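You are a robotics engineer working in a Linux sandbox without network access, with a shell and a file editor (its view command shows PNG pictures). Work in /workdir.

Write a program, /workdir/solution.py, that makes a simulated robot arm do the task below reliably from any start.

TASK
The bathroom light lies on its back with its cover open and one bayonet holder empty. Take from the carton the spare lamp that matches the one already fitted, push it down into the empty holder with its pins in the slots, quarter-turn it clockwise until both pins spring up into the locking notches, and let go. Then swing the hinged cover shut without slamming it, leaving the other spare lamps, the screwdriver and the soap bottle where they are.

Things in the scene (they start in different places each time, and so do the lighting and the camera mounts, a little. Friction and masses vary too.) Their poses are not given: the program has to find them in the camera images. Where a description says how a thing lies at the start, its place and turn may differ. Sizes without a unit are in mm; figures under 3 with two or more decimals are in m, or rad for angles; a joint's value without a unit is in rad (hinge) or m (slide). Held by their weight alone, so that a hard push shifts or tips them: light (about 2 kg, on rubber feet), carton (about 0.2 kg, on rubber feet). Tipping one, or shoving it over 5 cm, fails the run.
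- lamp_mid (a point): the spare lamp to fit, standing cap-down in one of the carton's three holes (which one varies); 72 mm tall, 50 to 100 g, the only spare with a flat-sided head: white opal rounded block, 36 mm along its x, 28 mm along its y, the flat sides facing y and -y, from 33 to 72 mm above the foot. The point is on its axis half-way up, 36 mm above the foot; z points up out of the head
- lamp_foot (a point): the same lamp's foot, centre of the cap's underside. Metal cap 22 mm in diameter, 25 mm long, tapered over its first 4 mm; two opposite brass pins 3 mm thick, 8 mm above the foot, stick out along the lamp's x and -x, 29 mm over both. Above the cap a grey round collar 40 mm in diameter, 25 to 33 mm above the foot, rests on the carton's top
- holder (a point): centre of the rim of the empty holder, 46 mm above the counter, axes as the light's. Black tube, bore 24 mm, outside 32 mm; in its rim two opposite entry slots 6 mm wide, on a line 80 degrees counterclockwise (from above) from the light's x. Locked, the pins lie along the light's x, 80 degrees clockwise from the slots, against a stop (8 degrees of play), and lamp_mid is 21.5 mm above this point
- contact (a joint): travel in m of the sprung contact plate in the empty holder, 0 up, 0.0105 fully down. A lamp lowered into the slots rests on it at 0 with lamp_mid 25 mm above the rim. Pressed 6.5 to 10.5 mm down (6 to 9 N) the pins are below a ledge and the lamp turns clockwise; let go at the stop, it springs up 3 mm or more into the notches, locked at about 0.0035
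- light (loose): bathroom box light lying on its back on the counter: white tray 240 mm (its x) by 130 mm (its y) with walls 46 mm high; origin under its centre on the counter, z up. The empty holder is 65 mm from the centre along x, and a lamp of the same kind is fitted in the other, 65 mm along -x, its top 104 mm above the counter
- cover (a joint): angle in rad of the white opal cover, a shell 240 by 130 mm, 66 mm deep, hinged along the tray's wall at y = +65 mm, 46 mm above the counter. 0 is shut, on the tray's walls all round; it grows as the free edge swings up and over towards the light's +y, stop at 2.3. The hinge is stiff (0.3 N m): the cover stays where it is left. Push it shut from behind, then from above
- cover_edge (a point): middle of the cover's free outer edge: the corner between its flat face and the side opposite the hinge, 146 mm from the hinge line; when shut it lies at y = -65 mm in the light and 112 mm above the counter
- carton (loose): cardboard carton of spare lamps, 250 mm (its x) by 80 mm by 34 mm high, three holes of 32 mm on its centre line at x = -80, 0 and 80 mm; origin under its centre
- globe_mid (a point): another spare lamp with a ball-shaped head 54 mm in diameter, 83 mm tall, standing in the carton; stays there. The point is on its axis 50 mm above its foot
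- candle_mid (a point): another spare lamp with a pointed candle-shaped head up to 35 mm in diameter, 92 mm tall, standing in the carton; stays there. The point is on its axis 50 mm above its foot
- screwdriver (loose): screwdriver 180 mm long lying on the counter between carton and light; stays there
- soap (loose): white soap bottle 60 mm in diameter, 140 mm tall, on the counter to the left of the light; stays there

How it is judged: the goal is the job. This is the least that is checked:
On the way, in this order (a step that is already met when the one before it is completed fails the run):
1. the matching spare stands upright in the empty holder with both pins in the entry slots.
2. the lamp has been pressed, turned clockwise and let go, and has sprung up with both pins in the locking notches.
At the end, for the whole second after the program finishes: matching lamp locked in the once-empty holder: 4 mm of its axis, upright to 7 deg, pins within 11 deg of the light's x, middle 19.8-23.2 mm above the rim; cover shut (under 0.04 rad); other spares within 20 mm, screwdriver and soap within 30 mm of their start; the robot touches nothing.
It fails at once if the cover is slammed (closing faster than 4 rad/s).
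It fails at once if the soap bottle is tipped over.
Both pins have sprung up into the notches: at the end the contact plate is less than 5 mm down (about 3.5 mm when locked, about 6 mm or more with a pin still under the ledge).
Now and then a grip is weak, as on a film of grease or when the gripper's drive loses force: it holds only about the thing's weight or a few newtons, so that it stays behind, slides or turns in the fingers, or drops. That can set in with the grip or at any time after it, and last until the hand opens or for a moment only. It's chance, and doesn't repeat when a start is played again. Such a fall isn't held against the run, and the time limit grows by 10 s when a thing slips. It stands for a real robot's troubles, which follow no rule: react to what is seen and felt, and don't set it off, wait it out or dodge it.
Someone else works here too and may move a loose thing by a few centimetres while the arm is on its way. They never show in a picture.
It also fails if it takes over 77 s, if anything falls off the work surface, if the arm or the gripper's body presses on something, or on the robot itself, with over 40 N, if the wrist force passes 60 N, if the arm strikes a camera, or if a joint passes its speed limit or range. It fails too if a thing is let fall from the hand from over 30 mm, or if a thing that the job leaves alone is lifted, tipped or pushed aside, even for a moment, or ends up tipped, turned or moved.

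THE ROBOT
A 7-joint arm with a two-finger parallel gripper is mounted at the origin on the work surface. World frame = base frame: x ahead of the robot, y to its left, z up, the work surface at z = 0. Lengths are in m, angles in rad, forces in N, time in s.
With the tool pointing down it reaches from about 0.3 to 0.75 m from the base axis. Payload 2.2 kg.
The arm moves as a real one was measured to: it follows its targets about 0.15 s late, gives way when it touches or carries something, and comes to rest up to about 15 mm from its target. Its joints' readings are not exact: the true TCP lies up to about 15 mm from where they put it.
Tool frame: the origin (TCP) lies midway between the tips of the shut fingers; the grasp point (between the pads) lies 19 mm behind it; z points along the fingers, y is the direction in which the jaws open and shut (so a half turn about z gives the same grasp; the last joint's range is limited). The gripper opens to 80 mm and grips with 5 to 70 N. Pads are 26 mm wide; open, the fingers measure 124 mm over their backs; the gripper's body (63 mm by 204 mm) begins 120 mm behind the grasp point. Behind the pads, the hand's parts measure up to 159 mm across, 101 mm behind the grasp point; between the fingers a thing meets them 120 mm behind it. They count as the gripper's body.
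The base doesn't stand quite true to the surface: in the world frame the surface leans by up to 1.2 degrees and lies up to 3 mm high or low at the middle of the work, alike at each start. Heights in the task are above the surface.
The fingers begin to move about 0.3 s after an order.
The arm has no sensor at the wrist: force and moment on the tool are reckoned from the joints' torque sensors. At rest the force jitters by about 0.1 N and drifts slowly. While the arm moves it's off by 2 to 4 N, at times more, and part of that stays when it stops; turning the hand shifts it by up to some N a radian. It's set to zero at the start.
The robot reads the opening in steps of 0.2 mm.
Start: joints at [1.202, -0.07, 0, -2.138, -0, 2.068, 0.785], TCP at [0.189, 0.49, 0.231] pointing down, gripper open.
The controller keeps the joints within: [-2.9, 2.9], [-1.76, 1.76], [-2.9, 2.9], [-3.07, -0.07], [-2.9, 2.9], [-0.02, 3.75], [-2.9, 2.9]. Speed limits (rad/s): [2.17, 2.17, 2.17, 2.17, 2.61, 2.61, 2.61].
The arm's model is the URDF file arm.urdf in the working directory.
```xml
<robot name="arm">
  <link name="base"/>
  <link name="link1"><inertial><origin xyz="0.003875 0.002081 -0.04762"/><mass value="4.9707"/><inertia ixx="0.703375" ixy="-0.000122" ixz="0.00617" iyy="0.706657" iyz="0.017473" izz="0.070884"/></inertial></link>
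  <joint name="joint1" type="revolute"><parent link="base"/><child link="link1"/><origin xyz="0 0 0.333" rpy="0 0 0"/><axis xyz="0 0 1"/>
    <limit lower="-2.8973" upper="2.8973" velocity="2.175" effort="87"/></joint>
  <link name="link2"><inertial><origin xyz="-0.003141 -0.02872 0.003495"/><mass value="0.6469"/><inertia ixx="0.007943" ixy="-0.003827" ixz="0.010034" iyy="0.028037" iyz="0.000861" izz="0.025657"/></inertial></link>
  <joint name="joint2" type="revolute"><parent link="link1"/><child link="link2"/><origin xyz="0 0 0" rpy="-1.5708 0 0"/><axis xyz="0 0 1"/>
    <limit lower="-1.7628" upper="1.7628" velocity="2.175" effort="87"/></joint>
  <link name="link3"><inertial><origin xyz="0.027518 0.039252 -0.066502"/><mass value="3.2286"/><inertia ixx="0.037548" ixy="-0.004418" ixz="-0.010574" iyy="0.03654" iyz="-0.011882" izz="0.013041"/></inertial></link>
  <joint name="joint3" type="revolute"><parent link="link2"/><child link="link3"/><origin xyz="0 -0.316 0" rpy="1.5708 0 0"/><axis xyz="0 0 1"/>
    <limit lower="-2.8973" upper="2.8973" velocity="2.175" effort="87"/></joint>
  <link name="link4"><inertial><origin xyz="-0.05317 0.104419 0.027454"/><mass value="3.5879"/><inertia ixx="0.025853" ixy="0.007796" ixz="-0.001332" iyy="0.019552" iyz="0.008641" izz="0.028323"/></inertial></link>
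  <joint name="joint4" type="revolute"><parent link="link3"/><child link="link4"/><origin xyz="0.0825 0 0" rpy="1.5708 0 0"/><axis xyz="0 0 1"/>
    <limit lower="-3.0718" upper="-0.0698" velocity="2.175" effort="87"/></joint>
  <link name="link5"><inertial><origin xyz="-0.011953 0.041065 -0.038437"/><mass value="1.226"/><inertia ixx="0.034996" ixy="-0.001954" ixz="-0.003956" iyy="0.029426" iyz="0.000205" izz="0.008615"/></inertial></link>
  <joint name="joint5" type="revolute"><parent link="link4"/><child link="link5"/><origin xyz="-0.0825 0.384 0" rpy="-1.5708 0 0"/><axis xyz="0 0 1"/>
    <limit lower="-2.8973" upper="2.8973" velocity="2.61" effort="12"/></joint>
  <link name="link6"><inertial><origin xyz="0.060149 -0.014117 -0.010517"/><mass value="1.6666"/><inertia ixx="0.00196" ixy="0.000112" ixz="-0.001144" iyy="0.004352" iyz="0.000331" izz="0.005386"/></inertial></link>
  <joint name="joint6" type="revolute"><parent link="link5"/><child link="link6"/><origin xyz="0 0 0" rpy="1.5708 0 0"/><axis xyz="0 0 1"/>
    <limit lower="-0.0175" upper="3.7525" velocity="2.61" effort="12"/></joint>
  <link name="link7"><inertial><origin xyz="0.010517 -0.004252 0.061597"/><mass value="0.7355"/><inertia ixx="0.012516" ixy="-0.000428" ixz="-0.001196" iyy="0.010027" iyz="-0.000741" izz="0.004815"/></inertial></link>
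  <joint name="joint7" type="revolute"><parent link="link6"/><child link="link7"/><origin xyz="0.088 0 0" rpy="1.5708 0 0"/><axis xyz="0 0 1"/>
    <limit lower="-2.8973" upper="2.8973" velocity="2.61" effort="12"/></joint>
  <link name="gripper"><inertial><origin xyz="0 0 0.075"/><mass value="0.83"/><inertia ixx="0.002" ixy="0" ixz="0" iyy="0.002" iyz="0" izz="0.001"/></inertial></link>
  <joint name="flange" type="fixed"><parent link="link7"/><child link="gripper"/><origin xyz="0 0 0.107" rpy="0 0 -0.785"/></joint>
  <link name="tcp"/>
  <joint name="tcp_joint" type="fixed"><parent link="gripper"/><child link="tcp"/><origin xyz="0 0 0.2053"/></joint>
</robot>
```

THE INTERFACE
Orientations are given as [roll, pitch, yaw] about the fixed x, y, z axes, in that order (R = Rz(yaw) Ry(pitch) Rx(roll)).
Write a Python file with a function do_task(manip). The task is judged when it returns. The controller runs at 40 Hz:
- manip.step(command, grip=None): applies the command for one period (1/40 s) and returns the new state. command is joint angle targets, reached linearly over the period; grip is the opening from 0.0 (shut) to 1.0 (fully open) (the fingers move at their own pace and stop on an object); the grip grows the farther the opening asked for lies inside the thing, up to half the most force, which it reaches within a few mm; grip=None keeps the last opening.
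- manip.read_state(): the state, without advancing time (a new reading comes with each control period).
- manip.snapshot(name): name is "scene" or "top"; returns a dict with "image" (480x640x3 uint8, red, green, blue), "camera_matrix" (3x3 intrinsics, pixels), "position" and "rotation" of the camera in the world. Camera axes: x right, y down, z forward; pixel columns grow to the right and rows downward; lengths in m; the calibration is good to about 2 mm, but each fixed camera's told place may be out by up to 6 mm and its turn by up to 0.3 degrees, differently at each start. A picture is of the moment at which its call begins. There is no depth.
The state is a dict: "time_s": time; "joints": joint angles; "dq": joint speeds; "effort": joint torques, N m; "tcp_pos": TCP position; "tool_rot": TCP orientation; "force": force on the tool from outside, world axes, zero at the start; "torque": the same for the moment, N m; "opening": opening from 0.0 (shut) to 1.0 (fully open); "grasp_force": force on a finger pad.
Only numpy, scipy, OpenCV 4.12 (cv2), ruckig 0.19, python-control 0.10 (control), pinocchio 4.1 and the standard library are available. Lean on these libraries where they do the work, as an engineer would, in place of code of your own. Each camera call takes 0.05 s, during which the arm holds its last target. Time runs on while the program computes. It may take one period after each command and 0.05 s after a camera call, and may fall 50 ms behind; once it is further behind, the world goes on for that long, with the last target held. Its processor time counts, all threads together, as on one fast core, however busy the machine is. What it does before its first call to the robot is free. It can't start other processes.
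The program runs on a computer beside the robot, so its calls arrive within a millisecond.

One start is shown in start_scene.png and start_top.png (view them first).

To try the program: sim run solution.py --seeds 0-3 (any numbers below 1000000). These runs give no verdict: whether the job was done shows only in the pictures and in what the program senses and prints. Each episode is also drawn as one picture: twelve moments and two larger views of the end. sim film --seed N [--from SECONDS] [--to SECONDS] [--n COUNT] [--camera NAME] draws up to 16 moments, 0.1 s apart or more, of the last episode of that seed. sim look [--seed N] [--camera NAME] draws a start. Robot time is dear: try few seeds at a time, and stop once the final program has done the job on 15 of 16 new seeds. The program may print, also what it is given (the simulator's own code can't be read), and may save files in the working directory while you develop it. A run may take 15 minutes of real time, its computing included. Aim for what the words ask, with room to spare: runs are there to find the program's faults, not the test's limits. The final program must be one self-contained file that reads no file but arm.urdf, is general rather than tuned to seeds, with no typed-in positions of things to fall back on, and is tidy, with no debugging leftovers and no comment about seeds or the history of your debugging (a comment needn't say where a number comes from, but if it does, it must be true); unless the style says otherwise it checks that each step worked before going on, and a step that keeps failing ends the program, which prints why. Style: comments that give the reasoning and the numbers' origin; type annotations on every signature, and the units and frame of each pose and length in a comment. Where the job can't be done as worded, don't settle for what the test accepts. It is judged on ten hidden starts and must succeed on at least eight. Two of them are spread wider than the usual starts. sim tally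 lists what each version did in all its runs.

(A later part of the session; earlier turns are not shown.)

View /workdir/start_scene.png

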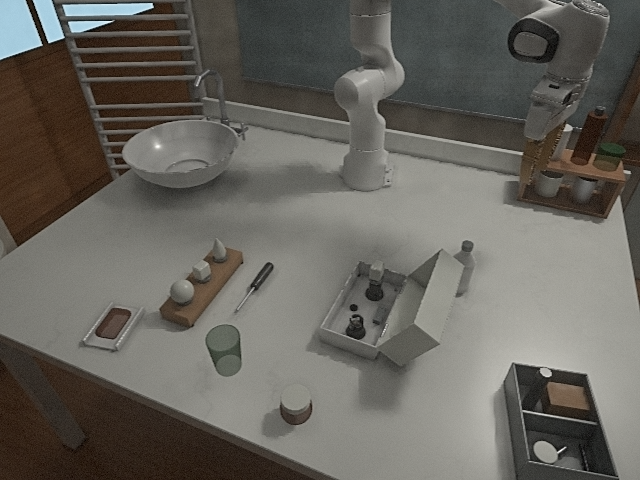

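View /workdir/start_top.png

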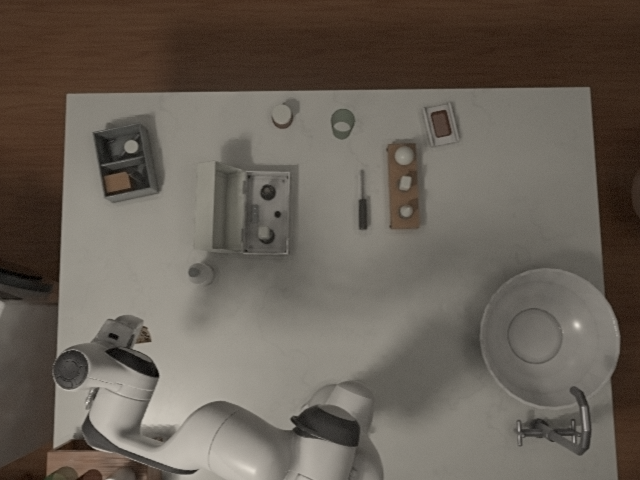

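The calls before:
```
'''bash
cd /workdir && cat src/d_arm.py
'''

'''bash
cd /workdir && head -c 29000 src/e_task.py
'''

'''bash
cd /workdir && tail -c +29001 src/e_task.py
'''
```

```text
# ---------------------------------------------------------------------------------------------- the arm

PERIOD = 1 / 40
# The arm's own controller, fitted to a recording of its motion: a spring and damper at each joint and another at the
# flange, against dry friction and a steady load, acting about 3.5 periods after a command. Units are N, m, rad, s.
JOINT_SPRING = np.diag([40.0, 30, 50, 25, 35, 25, 10])
JOINT_DAMPER = np.diag([5.7, 5.8, 5.0, 5.6, 3.4, 2.0, 1.2])
FLANGE_SPRING = np.diag([680.0] * 3 + [15.0] * 3)
FLANGE_DAMPER = np.diag([30.0] * 3 + [2.0] * 3)
FRICTION = np.array([0.91, 1.34, 0.75, 0.68, 0.90, 0.78, 0.36])
STEADY_LOAD = np.array([-0.08, -0.95, 0.05, 0.68, 0.08, 0.08, -0.05])
JOINT_SPEED = 1.4   # rad/s, two thirds of the lowest limit
TRAVEL_HEIGHT = 0.22  # of the TCP; the cover's rim is at most 176 mm high

Way = Callable[[float], Pose]  # world poses of the TCP, from 0 to 1


def timing(duration: float, ramp: float) -> Iterator[float]:
    """Progress from 0 to 1, one value per period: a smooth move that would take a duration (s) at its top speed."""
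    request, trajectory = ruckig.InputParameter(1), ruckig.Trajectory(1)
    speed = 1 / max(duration, 0.02)
    request.target_position = [1.0]
    request.max_velocity, request.max_acceleration, request.max_jerk = [speed], [2 * speed / ramp], [4 * speed / ramp ** 2]
    ruckig.Ruckig(1).calculate(request, trajectory)
    for time in np.arange(PERIOD, trajectory.duration + PERIOD, PERIOD):
        yield trajectory.at_time(time)[0][0]


def tilt_of(tool: Pose) -> Array:
    """The horizontal rotation vector (rad, world axes) that tilts a tool from pointing down to a world pose."""
    return np.cross(-Z, tool.rotation[:, 2]) / np.sinc(np.arccos(np.clip(-tool.rotation[2, 2], -1, 1)) / np.pi)


def coordinates(tool: Pose) -> Array:
    """A world pose of the TCP as radius (m), bearing (rad), height (m), the tilt's x and y (rad), and the hand's
    turn (rad), which is about the angle of joint 7."""
    (x, y, z), tilt = tool.translation, tilt_of(tool)
    bearing = np.arctan2(y, x)
    return np.array([np.hypot(x, y), bearing, z, *tilt[:2], wrap(bearing + 45 * DEG - yaw_of(pose(turn=-tilt) * tool))])


def handier(tool: Pose, turn: float = 0.0) -> Pose:
    """A TCP pose or its half turn, which is the same grasp: the one with joint 7 nearer to a turn (rad)."""
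    return tool if abs(wrap(coordinates(tool)[5] - turn)) < np.pi / 2 else tool * pose(turn=np.pi * Z)


def between(start: Pose, goal: Pose) -> Way:
    """The way between two poses of the TCP. It swings round the base and keeps joint 7 within its range."""
    first, last = coordinates(start), coordinates(goal)

    def way(share: float) -> Pose:
        radius, bearing, z, tilt_x, tilt_y, turn = first + share * (last - first)
        return (pose((radius * np.cos(bearing), radius * np.sin(bearing), z), (tilt_x, tilt_y, 0))
                * pose(turn=(bearing + 45 * DEG - turn) * Z) * FLIP)

    return way


def joint_path(way: Way, joints: Array, margin: float = 0.07) -> Array:
    """Joint angles at 16 evenly spaced points of a way, starting near the given ones, a margin inside the limits; rad."""
    path = np.array([joints := inverse(way(share), joints) for share in np.linspace(0, 1, 16)])
    if np.any(path < MODEL.lowerPositionLimit + margin) or np.any(path > MODEL.upperPositionLimit - margin):
        raise Failure(f"the way to {way(1.0).translation.round(3)} leads too near a joint's limit")
    return path


def raised(frame: Pose, height: float) -> Pose:
    """A world pose shifted up by a height (m)."""
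    return pose(height * Z) * frame


def at_height(frame: Pose, height: float) -> Pose:
    """A world pose shifted up or down to a world z (m)."""
    return raised(frame, height - frame.translation[2])


def overhead(tool: Pose) -> Pose:
    """A world pose of the TCP taken to the travelling height, and drawn in to the 0.74 m that is in easy reach there."""
    spot = tool.translation[:2] * min(1.0, 0.74 / np.hypot(*tool.translation[:2]))
    return Pose(tool.rotation, np.append(spot, TRAVEL_HEIGHT))


def stretch(tool: Pose) -> float:
    """Distance (m) from shoulder to wrist for a world pose of the TCP; 0.72 is a straight arm. Lengths from the URDF."""
    axis = tool.rotation[:, 2]
    span = tool.translation - 0.3123 * axis - 0.333 * Z
    return float(np.hypot(span @ axis, np.linalg.norm(np.cross(span, axis)) - 0.088))


class Arm:
    """Moves the TCP to world poses, as corrected by the estimate of the joints' errors."""

    def __init__(self, manip: Any, world: World) -> None:
        self.manip, self.world = manip, world
        self.state = manip.read_state()
        self.plan = deque([np.array(self.state["joints"])] * 5, maxlen=5)  # the latest planned joint readings
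        self.command = self.plan[-1]
        self.load = STEADY_LOAD.copy()  # N m, learned by integral action
        self.grip = 1.0
        self.wrenches = deque([np.zeros(6)], maxlen=4)
        self.zero = np.zeros(6)

    @property
    def actual(self) -> Pose:
        """Where the TCP is."""
        return forward(self.state["joints"] + self.world["joints"])

    @property
    def planned(self) -> Pose:
        """Where the TCP has last been sent."""
        return forward(self.plan[-1] + self.world["joints"])

    @property
    def gap(self) -> float:
        """Distance (m) between the pads."""
        return self.state["opening"] * FULL_GAP

    @property
    def wrench(self) -> Array:
        """Force (N) and moment (N m) on the tool since the last tare, in world axes, averaged over 0.1 s."""
        return np.mean(self.wrenches, axis=0) - self.zero

    def tare(self) -> None:
        """Take the present reading as no contact."""
        self.zero = np.mean(self.wrenches, axis=0)

    def step(self, goal: Pose | None = None, soft: bool = False) -> None:
        """Run one period towards a world pose, by default the last one.

        Damping, inertia and friction are fed forward. In free space the remaining error is fed back too (gains tuned
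        on a simulation of the fitted model). When soft it is not, so the arm gives way to what it touches.
        """
        offset, plan = self.world["joints"], self.plan
        plan.append(plan[-1] if goal is None else inverse(goal, plan[-1] + offset) - offset)
        speed, acceleration = (plan[4] - plan[3]) / PERIOD, (plan[4] - 2 * plan[3] + plan[2]) / PERIOD ** 2
        error = (plan[0] + plan[1]) / 2 - self.state["joints"]
        flange, tip = jacobian(plan[4], FLANGE), jacobian(plan[4])
        compliance = np.linalg.inv(JOINT_SPRING + flange.T @ FLANGE_SPRING @ flange)
        torque = (JOINT_DAMPER + flange.T @ FLANGE_DAMPER @ flange) @ speed
        if soft:
            # The joint springs alone would turn being held up into a sideways push: make that force vertical.
            sag = compliance @ tip[2]
            correction = (sag / (tip[2] @ sag) - np.linalg.pinv(tip)[:, 2]) * (tip[2] @ error)
            torque += 0.8 * FRICTION * np.clip(speed / 0.005, -1, 1)
        else:
            correction = 0.5 * np.clip(error, -0.03, 0.03)
            self.load += FRICTION * np.clip(error / 0.005, -1, 1) * PERIOD
            self.load = np.clip(self.load, STEADY_LOAD - 1.5 * FRICTION, STEADY_LOAD + 1.5 * FRICTION)
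            torque += pin.crba(MODEL, DATA, plan[4]) @ np.clip(acceleration, -5, 5)  # no jolt when a move is cut short
            torque += 0.8 * FRICTION * np.clip(speed / 0.005 + error / 0.002, -1, 1)
        self.command = plan[4] + compliance @ (torque + self.load) + correction
        self.state = self.manip.step(self.command, self.grip)
        self.wrenches.append(np.concatenate([self.state["force"], self.state["torque"]]))

    def wait(self, duration: float, soft: bool = False) -> None:
        """Hold the pose for a time (s)."""
        for _ in range(round(duration / PERIOD)):
            self.step(soft=soft)

    def follow(self, way: Way, duration: float, ramp: float = 0.25, stop: Callable[[], bool] | None = None,
               soft: bool = False) -> bool:
        """Follow a way in a duration plus a ramp (s), or slower if a joint needs it. False if stop() cut it short."""
        path = joint_path(way, self.plan[-1] + self.world["joints"])
        duration = max(duration, np.abs(np.diff(path, axis=0)).max() * (len(path) - 1) / JOINT_SPEED)
        for share in timing(duration, ramp):
            self.step(way(share), soft)
            if stop and stop():
                return False
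        return True

    def move(self, goal: Pose, speed: float = 0.5, stop: Callable[[], bool] | None = None, soft: bool = False) -> bool:
        """Move to a world pose at up to about a speed (m/s). False if stop() cut the move short."""
        length = np.linalg.norm(goal.translation - self.planned.translation)
        return self.follow(between(self.planned, goal), length / speed, min(0.25 + length, 0.5), stop, soft)

    def settle(self) -> None:
        """Wait, for up to 0.8 s, until the TCP rests within half a mm of its goal."""
        for count in range(32):
            before = self.actual
            self.step()
            if count >= 4 and all(np.linalg.norm(difference(other, self.actual)[:3]) < limit
                                  for other, limit in ((self.planned, 0.5 * MM), (before, 0.08 * MM))):
                return

    def order_gap(self, gap: float) -> None:
        """Send the pads to a gap (m) from the next period on."""
        self.grip = gap / FULL_GAP

    def set_gap(self, gap: float) -> None:
        """Send the pads to a gap (m) and wait, giving way, until they stop; they start 0.3 s late."""
        self.order_gap(gap)
        self.wait(0.4, soft=True)
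        for _ in range(16):
            before = self.gap
            self.wait(0.075, soft=True)
            if abs(self.gap - before) < 0.3 * MM:
                return

    def look(self, camera: str, count: int = 2) -> Picture:
        """A picture, averaged over some frames against noise. The arm must be at rest."""
        before = self.manip.read_state()
        shots = [self.manip.snapshot(camera) for _ in range(count)]
        self.state = self.manip.read_state()
        return Picture(camera, shots, {**before, "joints": (3 * before["joints"] + self.state["joints"]) / 4})
```

```text
# ---------------------------------------------------------------------------------------------- righting a fallen lamp

FALLEN_GAP = 52 * MM  # round a fallen lamp: 8 mm to spare on each side of its 36 mm
# Points (m, tool frame) on the gripper's body and the wrist behind it.
BULK_POINTS = np.vstack([box((-32, 0, 32), np.linspace(-102, 102, 9), (-139, -172, -205)),
                         turned([(60, z) for z in (-240, -290, -340, -390)])[::3]]) * MM


def finger_points(gap: float) -> Array:
    """Points (m, tool frame) on the pads and the backs of the fingers at a gap (m)."""
    return np.array([(x, side * (gap / MM / 2 + y), z) for x in (-13, 0, 13) for side in (-1, 1)
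                     for z in range(0, -125, -10) for y in (0, min(-0.53 * z, 40))]) * MM


def try_out(world: World, joints: Array, stops: Sequence[Pose]) -> Array | None:
    """The joint angles (rad) after visiting some world poses, or None if out of reach or in collision on the way."""
    fingers = finger_points(FALLEN_GAP)
    for start, goal in itertools.pairwise([forward(joints), *stops]):
        try:
            path = joint_path(between(start, goal), joints, 0.15)
        except Failure:
            return None
        # Near a straight wrist or elbow, the small corrections still to come would swing the joints far.
        if min(np.linalg.svd(np.delete(jacobian(angles), 2, axis=1), compute_uv=False)[-1] for angles in path) < 0.04:
            return None
        joints, tools = path[-1], [forward(angles) for angles in path[1::2]]
        wrists = np.array([forward(angles, WRIST).translation for angles in path[1::2]])
        for points, margin in ((np.vstack([apply(tool, fingers) for tool in tools]), 1.5 * MM),
                               (np.vstack([apply(tool, BULK_POINTS) for tool in tools]), 12 * MM), (wrists, 90 * MM)):
            if world.clearance(points).min() < margin:
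                return None
    return joints


def fallen_grasp(world: World, tilt: float) -> Pose:
    """The TCP's world pose on the fallen lamp's head, the hand leaning over the head's end by a tilt (rad).
    The fingertips' corners stay 4 mm from the collar and from the floor."""
    floor = world.frame("fallen") * world.posture.inverse()
    return floor * pose((4 * MM + 13 * MM * np.cos(tilt), 0, 4 * MM + 13 * MM * np.sin(tilt)), tilt * Y) * FLIP


def leaning_in_hole(world: World, hole: float, heading: float, lean: float) -> Pose:
    """World pose of a lamp in the carton's hole at x = hole (m) that leans on its collar's edge, towards a world
    heading (rad). The frame's x points that way. Let go, it drops upright, its weight being inside that edge."""
    carton = world.frame("carton")
    edge = carton * pose((hole, 0, CARTON_TOP), (heading - yaw_of(carton)) * Z) * pose(21 * MM * X, lean * Y)
    return edge * pose(np.array([-20, 0, -25]) * MM)


@dataclass
class Righting:
    """How to stand a fallen lamp up: the hand leans one way to grip it, and the other way to set it down (rad)."""
    tilt: float     # of the hand at the grasp
    flip: float     # half a turn of the hand, or none
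    heading: float  # world direction in which the lamp leans in the hole
    lean: float

    def grasp(self, world: World) -> Pose:
        """The TCP's world pose at the grasp."""
        return fallen_grasp(world, self.tilt) * pose(turn=self.flip * Z)

    def lamp_in_hand(self, world: World) -> Pose:
        """The lamp's foot in the tool's frame, with its x towards the side that lay on the floor."""
        roll = np.pi / 2 if world.posture is FLAT_SIDE_DOWN else 0.0
        return self.grasp(world).actInv(world.frame("fallen")) * pose(turn=-roll * Z)

    def release(self, world: World, hole: float, in_hand: Pose, back: float = 0.0) -> Pose:
        """The TCP's world pose with the lamp in the hole, or drawn back from there along its axis (m)."""
        return leaning_in_hole(world, hole, self.heading, self.lean) * pose(back * Z) * in_hand.inverse()


def way_to_grasp(grasp: Pose) -> list[Pose]:
    """World poses that lead to a tilted grasp: upright at the travelling height, then 50 mm back along the fingers."""
    standoff = grasp * pose(-50 * MM * Z)
    return [overhead(Pose(pin.exp3(-tilt_of(grasp)) @ grasp.rotation, standoff.translation)), standoff]


def way_to_hole(grasp: Pose, standoff: Pose) -> list[Pose]:
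    """World poses from a grasp to a standoff by the carton, at a height where the lamp clears the other lamps."""
    return [at_height(grasp, 0.16), at_height(standoff, 0.16), standoff]


def plan_righting(world: World, joints: Array, hole: float) -> Righting:
    """The most evenly shared tilts that the arm can reach without touching the known things."""
    towards_light = np.sign(np.cross(world.frame("carton").translation, world.frame("light").translation)[2])
    for tilt, flip in itertools.product(np.array([45, 35, 25, 15, 8, 0]) * DEG, (0, np.pi)):
        plan = Righting(tilt, flip, 0.0, 0.0)
        grasp, in_hand = plan.grasp(world), plan.lamp_in_hand(world)
        gripping = try_out(world, joints, [*way_to_grasp(grasp), grasp])
        if gripping is None:
            continue
        bearing = coordinates(world.frame("carton") * pose(hole * X) * FLIP)[1]
        # The hand leans towards the base or the light's side: what stands beyond the carton is not known.
        for lean, swing in itertools.product((15, 25, 33), (45, 65, 25, 85, 0, 105, 125)):  # degrees
            plan.lean, plan.heading = lean * DEG, bearing - towards_light * swing * DEG
            release = plan.release(world, hole, in_hand)
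            stops = [*way_to_hole(grasp, plan.release(world, hole, in_hand, 40 * MM)), release]
            if try_out(world, gripping, stops + way_to_grasp(release)[::-1]) is not None:
                return plan
    raise Failure("the fallen lamp lies where the hand cannot grip it and stand it up")


# ---------------------------------------------------------------------------------------------- pushing the cover

RUN_UP = 0.15  # rad about the hinge: the fingertips start 17 mm behind the cover's face


@dataclass
class Push:
    """How the shut fingers push the cover: with their flat side, the tips' corner 20 mm from the free edge.
    The corner moves on the face's own arc, so it need not slide, and ends up pressing from above."""
    along: float  # m, the light's x of the place
    lean: float   # rad towards the light's -x, which brings the wrist nearer to the base
    tilt: float   # rad per rad of the hinge, to get under the face while it overhangs

    def tool(self, world: World, angle: float) -> Pose:
        """The TCP's world pose at a hinge angle (rad)."""
        light = world.frame("light")
        corner = light * pose(HINGE + self.along * X, -angle * X) * pose((0, -110 * MM, 66 * MM))
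        turn = pose(turn=-self.tilt * angle * X) * pose(turn=-self.lean * Y) * pose(turn=np.pi / 2 * Z) * FLIP
        return Pose(light.rotation @ turn.rotation, corner.translation) * pose(13 * MM * X)

    def above(self, world: World) -> Pose:
        """The TCP's world pose at the travelling height over the start, not yet tilted."""
        return overhead(Pose(self.tool(world, 0).rotation, self.tool(world, world["cover"][0] + RUN_UP).translation))


def plan_push(world: World) -> Push:
    """The most central and upright push that keeps the arm in easy reach and the hand well clear of the soap."""
    hand, angle = np.vstack([finger_points(0), BULK_POINTS]), world["cover"][0] + RUN_UP

    def cost(push: Push) -> float:
        start = push.tool(world, angle)
        points = apply(world.frame("soap").actInv(start), hand)
        soap_gap = np.maximum(np.hypot(points[:, 0], points[:, 1]) - 30 * MM, points[:, 2] - 140 * MM).min()
        spans = [stretch(tool) for tool in (push.above(world), start * pose(-70 * MM * Z), push.tool(world, 0))]
        lacking = max(45 * MM - soap_gap, 0) + 3 * max(max(spans) - 0.68, 0) + 3 * max(0.29 - min(spans), 0)  # m
        return 20 * lacking + abs(push.along) + 0.15 * push.lean - 1.5 * push.tilt

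    choices = itertools.product(np.linspace(-90, 90, 7) * MM, (0, 0.15, 0.3, 0.45, 0.6), (0.2, 0.13))
    return min((Push(*choice) for choice in choices), key=cost)


# ---------------------------------------------------------------------------------------------- the job

TRIES = 4
OPEN_GAP = 60 * MM  # 16 mm to spare on each side of the lamp, and clear of its neighbours
FIRM_GRIP = 28.0    # N on a pad; a sound grip reads 35, and weak ones have read 3 to 21


class Slipped(Exception):
    """The lamp is not, or is no longer, between the fingers."""


class Job:
    """The steps of the job, each with its own check."""

    def __init__(self, manip: Any) -> None:
        """Find the things from the start pose, where the arm hides none of them."""
        self.world = world = World()
        self.arm = Arm(manip, world)
        self.start_joints = self.arm.plan[-1]
        scene, self.first_top = self.arm.look("scene"), self.arm.look("top")
        find_light(world, scene, self.first_top)
        find_carton(world, scene, self.first_top)
        find_spare(world, scene, self.first_top)
        find_soap(world, [scene, self.first_top])
        self.first_places = {name: world.frame(name) for name in ("light", "carton")}
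        self.hole = min(HOLES, key=lambda x: abs(x - world["spare"][0]))  # m along the carton's x

    def run(self) -> None:
        """Fit the lamp, starting again from wherever it is after a slip, and shut the cover."""
        for _ in range(TRIES):
            try:
                self.grasp()
                if self.world.spare_in == "carton":
                    if not self.lift():
                        continue
                    self.carry()
                    self.seat()
                elif not self.press():
                    self.seat()
                felt_locked = self.lock()
                pictures = self.go_behind_cover()
                if felt_locked and self.looks_locked(pictures):
                    self.shut_cover(pictures[0])
                    return
                if not self.see_in_holder(pictures):
                    raise Slipped
                print("the lamp may not be locked: gripping it again")
            except Slipped:
                print("the lamp is not in the hand")
                self.recover()
        raise Failure("the lamp is still not locked in the holder")

    # ---- moving and looking

    def sight(self, thing: str) -> tuple[Picture, Picture]:
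        """At rest, look at the hand and at the thing it is about to work on."""
        self.arm.settle()
        scene, top = self.arm.look("scene"), self.arm.look("top", 1)
        follow_hand(self.world, scene, top)
        follow_thing(self.world, scene, thing)
        if "held" in self.world.bodies:
            self.check_grip()
            follow_held(self.world, scene)
        return scene, top

    def line_up(self, thing: str, goal: Callable[[], Pose], tolerance: float) -> None:
        """Go to a world pose and look, until the look leaves the hand within a tolerance (m) of that pose."""
        for _ in range(TRIES):
            self.arm.move(goal(), 0.2)
            self.sight(thing)
            if np.linalg.norm(difference(goal(), self.arm.actual)[:3]) < tolerance:
                return
        raise Failure(f"the hand cannot be lined up with the {thing}")

    def travel(self, goal: Pose) -> None:
        """Go to a world pose over the top of everything."""
        for stop in (self.arm.planned, goal):
            if stop.translation[2] < TRAVEL_HEIGHT - 5 * MM:
                self.arm.move(overhead(stop))
        self.arm.move(goal)

    def pushing(self, force: float) -> Callable[[], bool]:
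        """A stop condition: the tool is held up with more than a force (N)."""
        return lambda: self.arm.wrench[2] > force

    def blocked(self, force: float) -> Callable[[], bool]:
        """A stop condition: the tool is pushed any way with more than a force (N)."""
        return lambda: np.linalg.norm(self.arm.wrench[:3]) > force

    # ---- taking the lamp

    def check_grip(self) -> None:
        """The pads shut when the lamp is gone."""
        if self.arm.gap < 20 * MM:
            raise Slipped

    def on_flats(self) -> bool:
        """Whether the gap is the 28 mm between the lamp's flat sides, less up to 2 mm for the give of the pads."""
        return 24 * MM < self.arm.gap < 30 * MM

    def over_spare(self, height: float) -> Pose:
        """The TCP's world pose at a height (m) above the grasp of the upright spare."""
        room_to_turn = -SLOT_TURN / 2 if self.world.spare_in == "light" else 0.0
        return handier(self.world.frame("spare") * pose((GRIP_HEIGHT + height) * Z) * FLIP, room_to_turn)

    def grasp(self) -> None:
        """Grip the upright spare by its flat sides, in the carton or in the holder."""
        arm, world = self.arm, self.world
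        arm.order_gap(OPEN_GAP)
        if np.linalg.norm(difference(self.over_spare(80 * MM), arm.planned)[:3]) > 20 * MM:
            self.travel(self.over_spare(80 * MM))  # the fingertips are 27 mm above the tallest spare
        self.sight(world.spare_in)
        arm.move(self.over_spare(70 * MM), 0.2)
        self.line_up(world.spare_in, lambda: self.over_spare(45 * MM), 4 * MM)  # 12 mm above the lamp's top
        arm.move(self.over_spare(40 * MM))
        arm.tare()
        if arm.move(self.over_spare(0), 0.07, self.pushing(7)):
            arm.settle()
            arm.set_gap(0)
        if not self.on_flats():
            raise Slipped
        foot = arm.actual.actInv(world.frame("spare")).translation
        world.reset("held", (foot[0], foot[2], 0))
        world.bodies ^= {"spare", "held"}

    def let_go(self, gap: float = OPEN_GAP) -> None:
        """Take the strain out of the arm, which would otherwise spring, and open the pads to a gap (m)."""
        self.arm.move(self.arm.actual, 0.05, soft=True)
        self.arm.set_gap(gap)
        self.world.bodies.discard("held")

    def carry_goal(self) -> Pose:
        """The TCP's world pose over the holder, no higher than the way there requires, in case the lamp drops."""
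        world, goal = self.world, self.over_holder(35 * MM)
        way = between(self.arm.planned, goal)
        track = np.array([way(share).translation[:2] for share in np.linspace(0, 1, 40)])
        lamps = [world.frame(name).translation for name in world.holes] + [world.frame("light").act(-HOLDER)]
        # The collar and a globe take 47 mm between their axes, and the light may be moved meanwhile.
        if min(np.linalg.norm(track - lamp[:2], axis=1).min() for lamp in lamps) < 75 * MM:
            return raised(goal, 45 * MM)  # over the other lamps, which are up to 104 mm high
        return goal

    def lift(self) -> bool:
        """Lift the lamp out of the carton. False if the grip proved weak and the lamp stands in its hole again."""
        arm, grasp = self.arm, self.arm.planned
        arm.move(at_height(grasp, self.carry_goal().translation[2]), 0.2)
        if arm.state["grasp_force"] > FIRM_GRIP and self.on_flats():
            return True
        print("the grip is weak: taking the lamp afresh")
        if arm.gap > 20 * MM:
            arm.tare()
            arm.move(grasp, 0.07, lambda: arm.wrench[2] > 6 or arm.gap < 20 * MM)
            arm.wait(0.2, soft=True)
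        self.let_go()
        arm.move(raised(grasp, 80 * MM), 0.2)
        if not self.see_in_carton():
            raise Slipped
        return False

    def carry(self) -> None:
        """Bring the lifted lamp over the holder."""
        arm, goal = self.arm, self.carry_goal()
        arm.move(goal)
        self.check_grip()
        self.sight("light")
        if np.linalg.norm(difference(self.over_holder(0), arm.planned)[:2]) > 10 * MM:
            arm.move(at_height(self.over_holder(0), arm.planned.translation[2]), 0.2)

    # ---- fitting it

    def over_holder(self, height: float, aside: float = 0.0) -> Pose:
        """The TCP's world pose with the pins over the slots and the foot at a height (m) above the rim,
        shifted aside (m) along the light's x."""
        lamp = self.world.frame("light") * pose(HOLDER + aside * X + height * Z, SLOT_TURN * Z)
        lamp = handier(lamp * FLIP, -SLOT_TURN / 2) * FLIP  # leaves joint 7 room for the turn
        return lamp * self.world.in_hand().inverse()

    def in_holder(self) -> Pose:
        """The held lamp's foot in the holder's frame."""
        return (self.world.frame("light") * pose(HOLDER)).actInv(self.arm.actual * self.world.in_hand())

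    def foot_height(self) -> float:
        """Height (m) of the held lamp's foot above the holder's rim."""
        return self.in_holder().translation[2]

    def press(self) -> bool:
        """Press with 15 N: 9 N for the plate, and more than the reading's error. True if the lamp is then well down."""
        arm = self.arm
        arm.move(raised(arm.planned, -45 * MM), 0.025, self.pushing(13), soft=True)  # the lag adds 2 N
        arm.wait(0.2, soft=True)
        self.check_grip()
        # In a weak grip the fingers slide down until the collar stops them. If that could explain the depth, look.
        if self.foot_height() + self.world["held"][1] - COLLAR_TOP < ON_PLATE:
            return True
        follow_held(self.world, arm.look("scene"))
        return self.foot_height() < (PRESSED + ON_PINS) / 2

    def twist(self, angle: float, stop: Callable[[], bool] | None = None) -> bool:
        """Turn the lamp counterclockwise by an angle (rad), at 0.8 rad/s, still pressing. False if cut short."""
        start, axis = self.arm.planned, self.world.frame("light").rotation[:, 2]
        pivot = pose((start * self.world.in_hand()).translation)
        return self.arm.follow(lambda share: pivot * pose(turn=share * angle * axis) * pivot.inverse() * start,
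                               abs(angle) / 0.8, stop=stop, soft=True)

    def seat(self) -> None:
        """Lower the lamp into the holder, pins in the slots, and press it down."""
        arm = self.arm
        # The scene camera looks roughly along the light's x, so the place is least sure that way: retry to each side.
        for aside in (0, 0, 2.5 * MM, -2.5 * MM):
            if self.foot_height() < 5 * MM:
                arm.move(arm.actual, 0.05, soft=True)
                if not arm.move(raised(arm.actual, 12 * MM - self.foot_height()), 0.04, self.blocked(12), soft=True):
                    self.let_go()
                    raise Slipped  # caught in the holder: see afresh how it stands
            self.line_up("light", lambda: self.over_holder(12 * MM), 2.5 * MM)
            arm.move(self.over_holder(9 * MM, aside))
            arm.tare()
            # Steer until the taper is in the bore, then let the bore steer, and rest on the plate before pressing.
            arm.move(self.over_holder(-3 * MM, aside), 0.025, self.pushing(5))
            arm.move(self.over_holder(ON_PLATE - 2 * MM, aside), 0.025, self.pushing(8), soft=True)
            arm.wait(0.25, soft=True)
            if self.press():
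                return
            dropped_in = self.foot_height() - 3 * MM  # the pins may be on the rim beside the slots
            for angle in (10 * DEG, -20 * DEG, 10 * DEG):
                if not self.twist(angle, lambda: self.foot_height() < dropped_in):
                    break
            if self.press():
                return
            print("the lamp did not go in")
        self.arm.move(self.arm.actual, 0.05, soft=True)
        raise Failure("the lamp does not go into the holder")

    def lock(self) -> bool:
        """Turn the pressed lamp to the stop, let it rise, and let go. True if the notches were felt to hold it."""
        arm = self.arm
        # The bore has centred the lamp: turn about where it is, and keep only the downward strain.
        arm.move(at_height(arm.actual, arm.planned.translation[2]), 0.05, soft=True)
        turn = wrap(yaw_of(self.in_holder()) - SLOT_TURN / 2, np.pi) + SLOT_TURN / 2
        # The lamp twists in the pads, so the stop shows only as 0.04 N m a degree (measured), less than the reading
        # drifts. Go 6 degrees past it, then take that twist out again so that the pins don't rub as they rise.
        self.twist(STOP_TURN - 6 * DEG - turn, lambda: not self.on_flats())
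        arm.wait(0.2, soft=True)
        bottom = self.foot_height()
        self.twist(9 * DEG)

        def rise() -> float:
            return self.foot_height() - bottom

        # Ease off, into a light pull. The pins rise 7 mm into the notches but 4 mm under the ledge, and the pads
        # give 1.5 mm more (measured). In the slots, or in a weak grip, nothing stops the hand.
        arm.move(raised(arm.planned, 45 * MM), 0.025, lambda: arm.wrench[2] < -4 or rise() > 11 * MM, soft=True)
        arm.wait(0.2, soft=True)
        locked = 6.7 * MM < rise() < 11 * MM and self.on_flats()
        if rise() >= 11 * MM:
            arm.move(raised(arm.actual, 7 * MM - rise()), 0.03, self.pushing(6), soft=True)
        self.let_go()
        return locked

    def looks_locked(self, pictures: Sequence[Picture]) -> bool:
        """Confirm what was felt: the cameras give the turn to about 5 degrees and the height to 1.5 mm."""
        if not find_standing(self.world, pictures, "light", [HOLDER + LOCKED * Z], least=0.33):
            return False
        height, turn = self.world["spare"][2] - HOLDER[2], wrap(self.world["spare"][3], np.pi)
        print(f"the lamp's middle is {height / MM + 36:.1f} mm above the rim, its pins at {turn / DEG:.0f} degrees")
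        return abs(turn) < 16 * DEG and abs(height - LOCKED) < 3 * MM

    def see_in_holder(self, pictures: Sequence[Picture]) -> bool:
        """Look for the spare upright in the holder, at any depth."""
        return find_standing(self.world, pictures, "light", [HOLDER + z * Z for z in (LOCKED, ON_PLATE, ON_PINS)])

    # ---- after a slip

    def recover(self) -> None:
        """Find the lamp again, from the start pose, and see to it that it stands in the carton or the holder."""
        arm, world = self.arm, self.world
        world.bodies -= {"spare", "held"}
        arm.set_gap(OPEN_GAP)
        for _ in range(TRIES):
            self.travel(forward(self.start_joints + world["joints"]))
            arm.settle()
            pictures = scene, top = arm.look("scene"), arm.look("top")
            for name in self.first_places:
                follow_thing(world, scene, name)
            if find_standing(world, pictures, "carton", [(self.hole, 0, SPARE_FOOT)]) or self.see_in_holder(pictures):
                return
            if not find_fallen(world, scene, top, changes(world, top, self.first_top, self.first_places)):
                raise Failure("the lamp is neither upright in the carton or the holder nor seen lying on its side")
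            print("the lamp has fallen: standing it up in the carton")
            if self.stand_up() and self.see_in_carton():
                return
        raise Failure("the fallen lamp cannot be stood up")

    def see_in_carton(self) -> bool:
        """Look for the spare upright in its hole, from the front only, as the arm is over it."""
        self.arm.settle()
        return find_standing(self.world, [self.arm.look("scene")], "carton", [(self.hole, 0, SPARE_FOOT)])

    def stand_up(self) -> bool:
        """Grip the fallen lamp and set it back in its hole. False if it got away again."""
        arm, world = self.arm, self.world
        plan = plan_righting(world, arm.plan[-1] + world["joints"], self.hole)
        arm.order_gap(FALLEN_GAP)
        for stop in way_to_grasp(plan.grasp(world)):
            arm.move(stop)
        self.sight("light")
        arm.move(plan.grasp(world) * pose(-40 * MM * Z))
        arm.tare()
        arm.move(plan.grasp(world), 0.06, self.blocked(9))
        arm.wait(0.3, soft=True)
        arm.set_gap(0)
        if 24 * MM < arm.gap < 38 * MM:
            # The gap tells better than the cameras which side it lay on.
            world.posture = NARROW_SIDE_DOWN if self.on_flats() else FLAT_SIDE_DOWN
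            in_hand = arm.actual.actInv(plan.grasp(world)) * plan.lamp_in_hand(world)
            in_hand.translation = in_hand.translation * (1, 0, 1)  # the jaws have centred it
            for stop in way_to_hole(arm.planned, plan.release(world, self.hole, in_hand, 40 * MM)):
                arm.move(stop, 0.3)
            self.sight("carton")
            if arm.gap > 20 * MM:
                arm.move(plan.release(world, self.hole, in_hand, 32 * MM))
                arm.tare()
                arm.move(plan.release(world, self.hole, in_hand), 0.03, self.pushing(5))
                arm.wait(0.2, soft=True)
        held = arm.gap > 20 * MM
        self.let_go(FALLEN_GAP)
        for stop in way_to_grasp(arm.planned)[::-1]:
            arm.move(stop, 0.3)
        return held

    # ---- the cover

    def go_behind_cover(self) -> tuple[Picture, Picture]:
        """Bring the shut fingers over the back of the cover, where both cameras see the holder, and look."""
        arm = self.arm
        arm.move(overhead(arm.planned), 0.3)
        arm.order_gap(0)
        arm.move(plan_push(self.world).above(self.world))
        return self.sight("light")

    def shut_cover(self, scene: Picture) -> None:
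        """Swing the cover shut at 0.8 rad/s, a fifth of a slam, press it home, and check by touch and eye."""
        arm, world = self.arm, self.world
        for _ in range(TRIES):
            world["soap"][:] += world.scan([scene], "soap", 48 * MM, 3 * MM)[1]  # it may have been moved
            push, angle = plan_push(world), world["cover"][0] + RUN_UP
            start = push.tool(world, angle)
            if np.linalg.norm(push.above(world).translation - arm.planned.translation) > 20 * MM:
                arm.move(push.above(world))
            arm.move(start * pose(-70 * MM * Z), 0.3)
            arm.tare()
            # The hinge takes about 3 N at the fingertips, and the reading is out by up to 6 N on the way.
            if arm.move(start, 0.15, self.blocked(16)) and arm.follow(
                    lambda share: push.tool(world, angle + share * (0.08 - angle)), angle / 0.8, 0.5, self.blocked(16)):
                arm.tare()  # both are in the zero now, so what comes on top is the tray's walls
                arm.move(push.tool(world, -0.3), 0.03, self.pushing(6), soft=True)
                arm.wait(0.2, soft=True)
            # Shut, the face is 112 mm up; the fingertips have come to rest within 2 mm of that (measured).
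            felt_shut = world.frame("light").actInv(arm.actual).translation[2] < 115 * MM
            arm.move(arm.actual * pose(-80 * MM * Z), 0.2)
            arm.settle()
            find_cover(world, [arm.look("scene")])
            if world["cover"][0] < (0.04 if felt_shut else 0.015):
                print("the cover is shut")
                return
            print(f"the cover is still {world['cover'][0]:.2f} rad open")
            scene = self.go_behind_cover()[0]
        raise Failure("the cover does not shut")


def do_task(manip: Any) -> None:
    """Do the job, or print why it cannot be done."""
    try:
        Job(manip).run()
    except Failure as failure:
        print("stopped:", failure)
```

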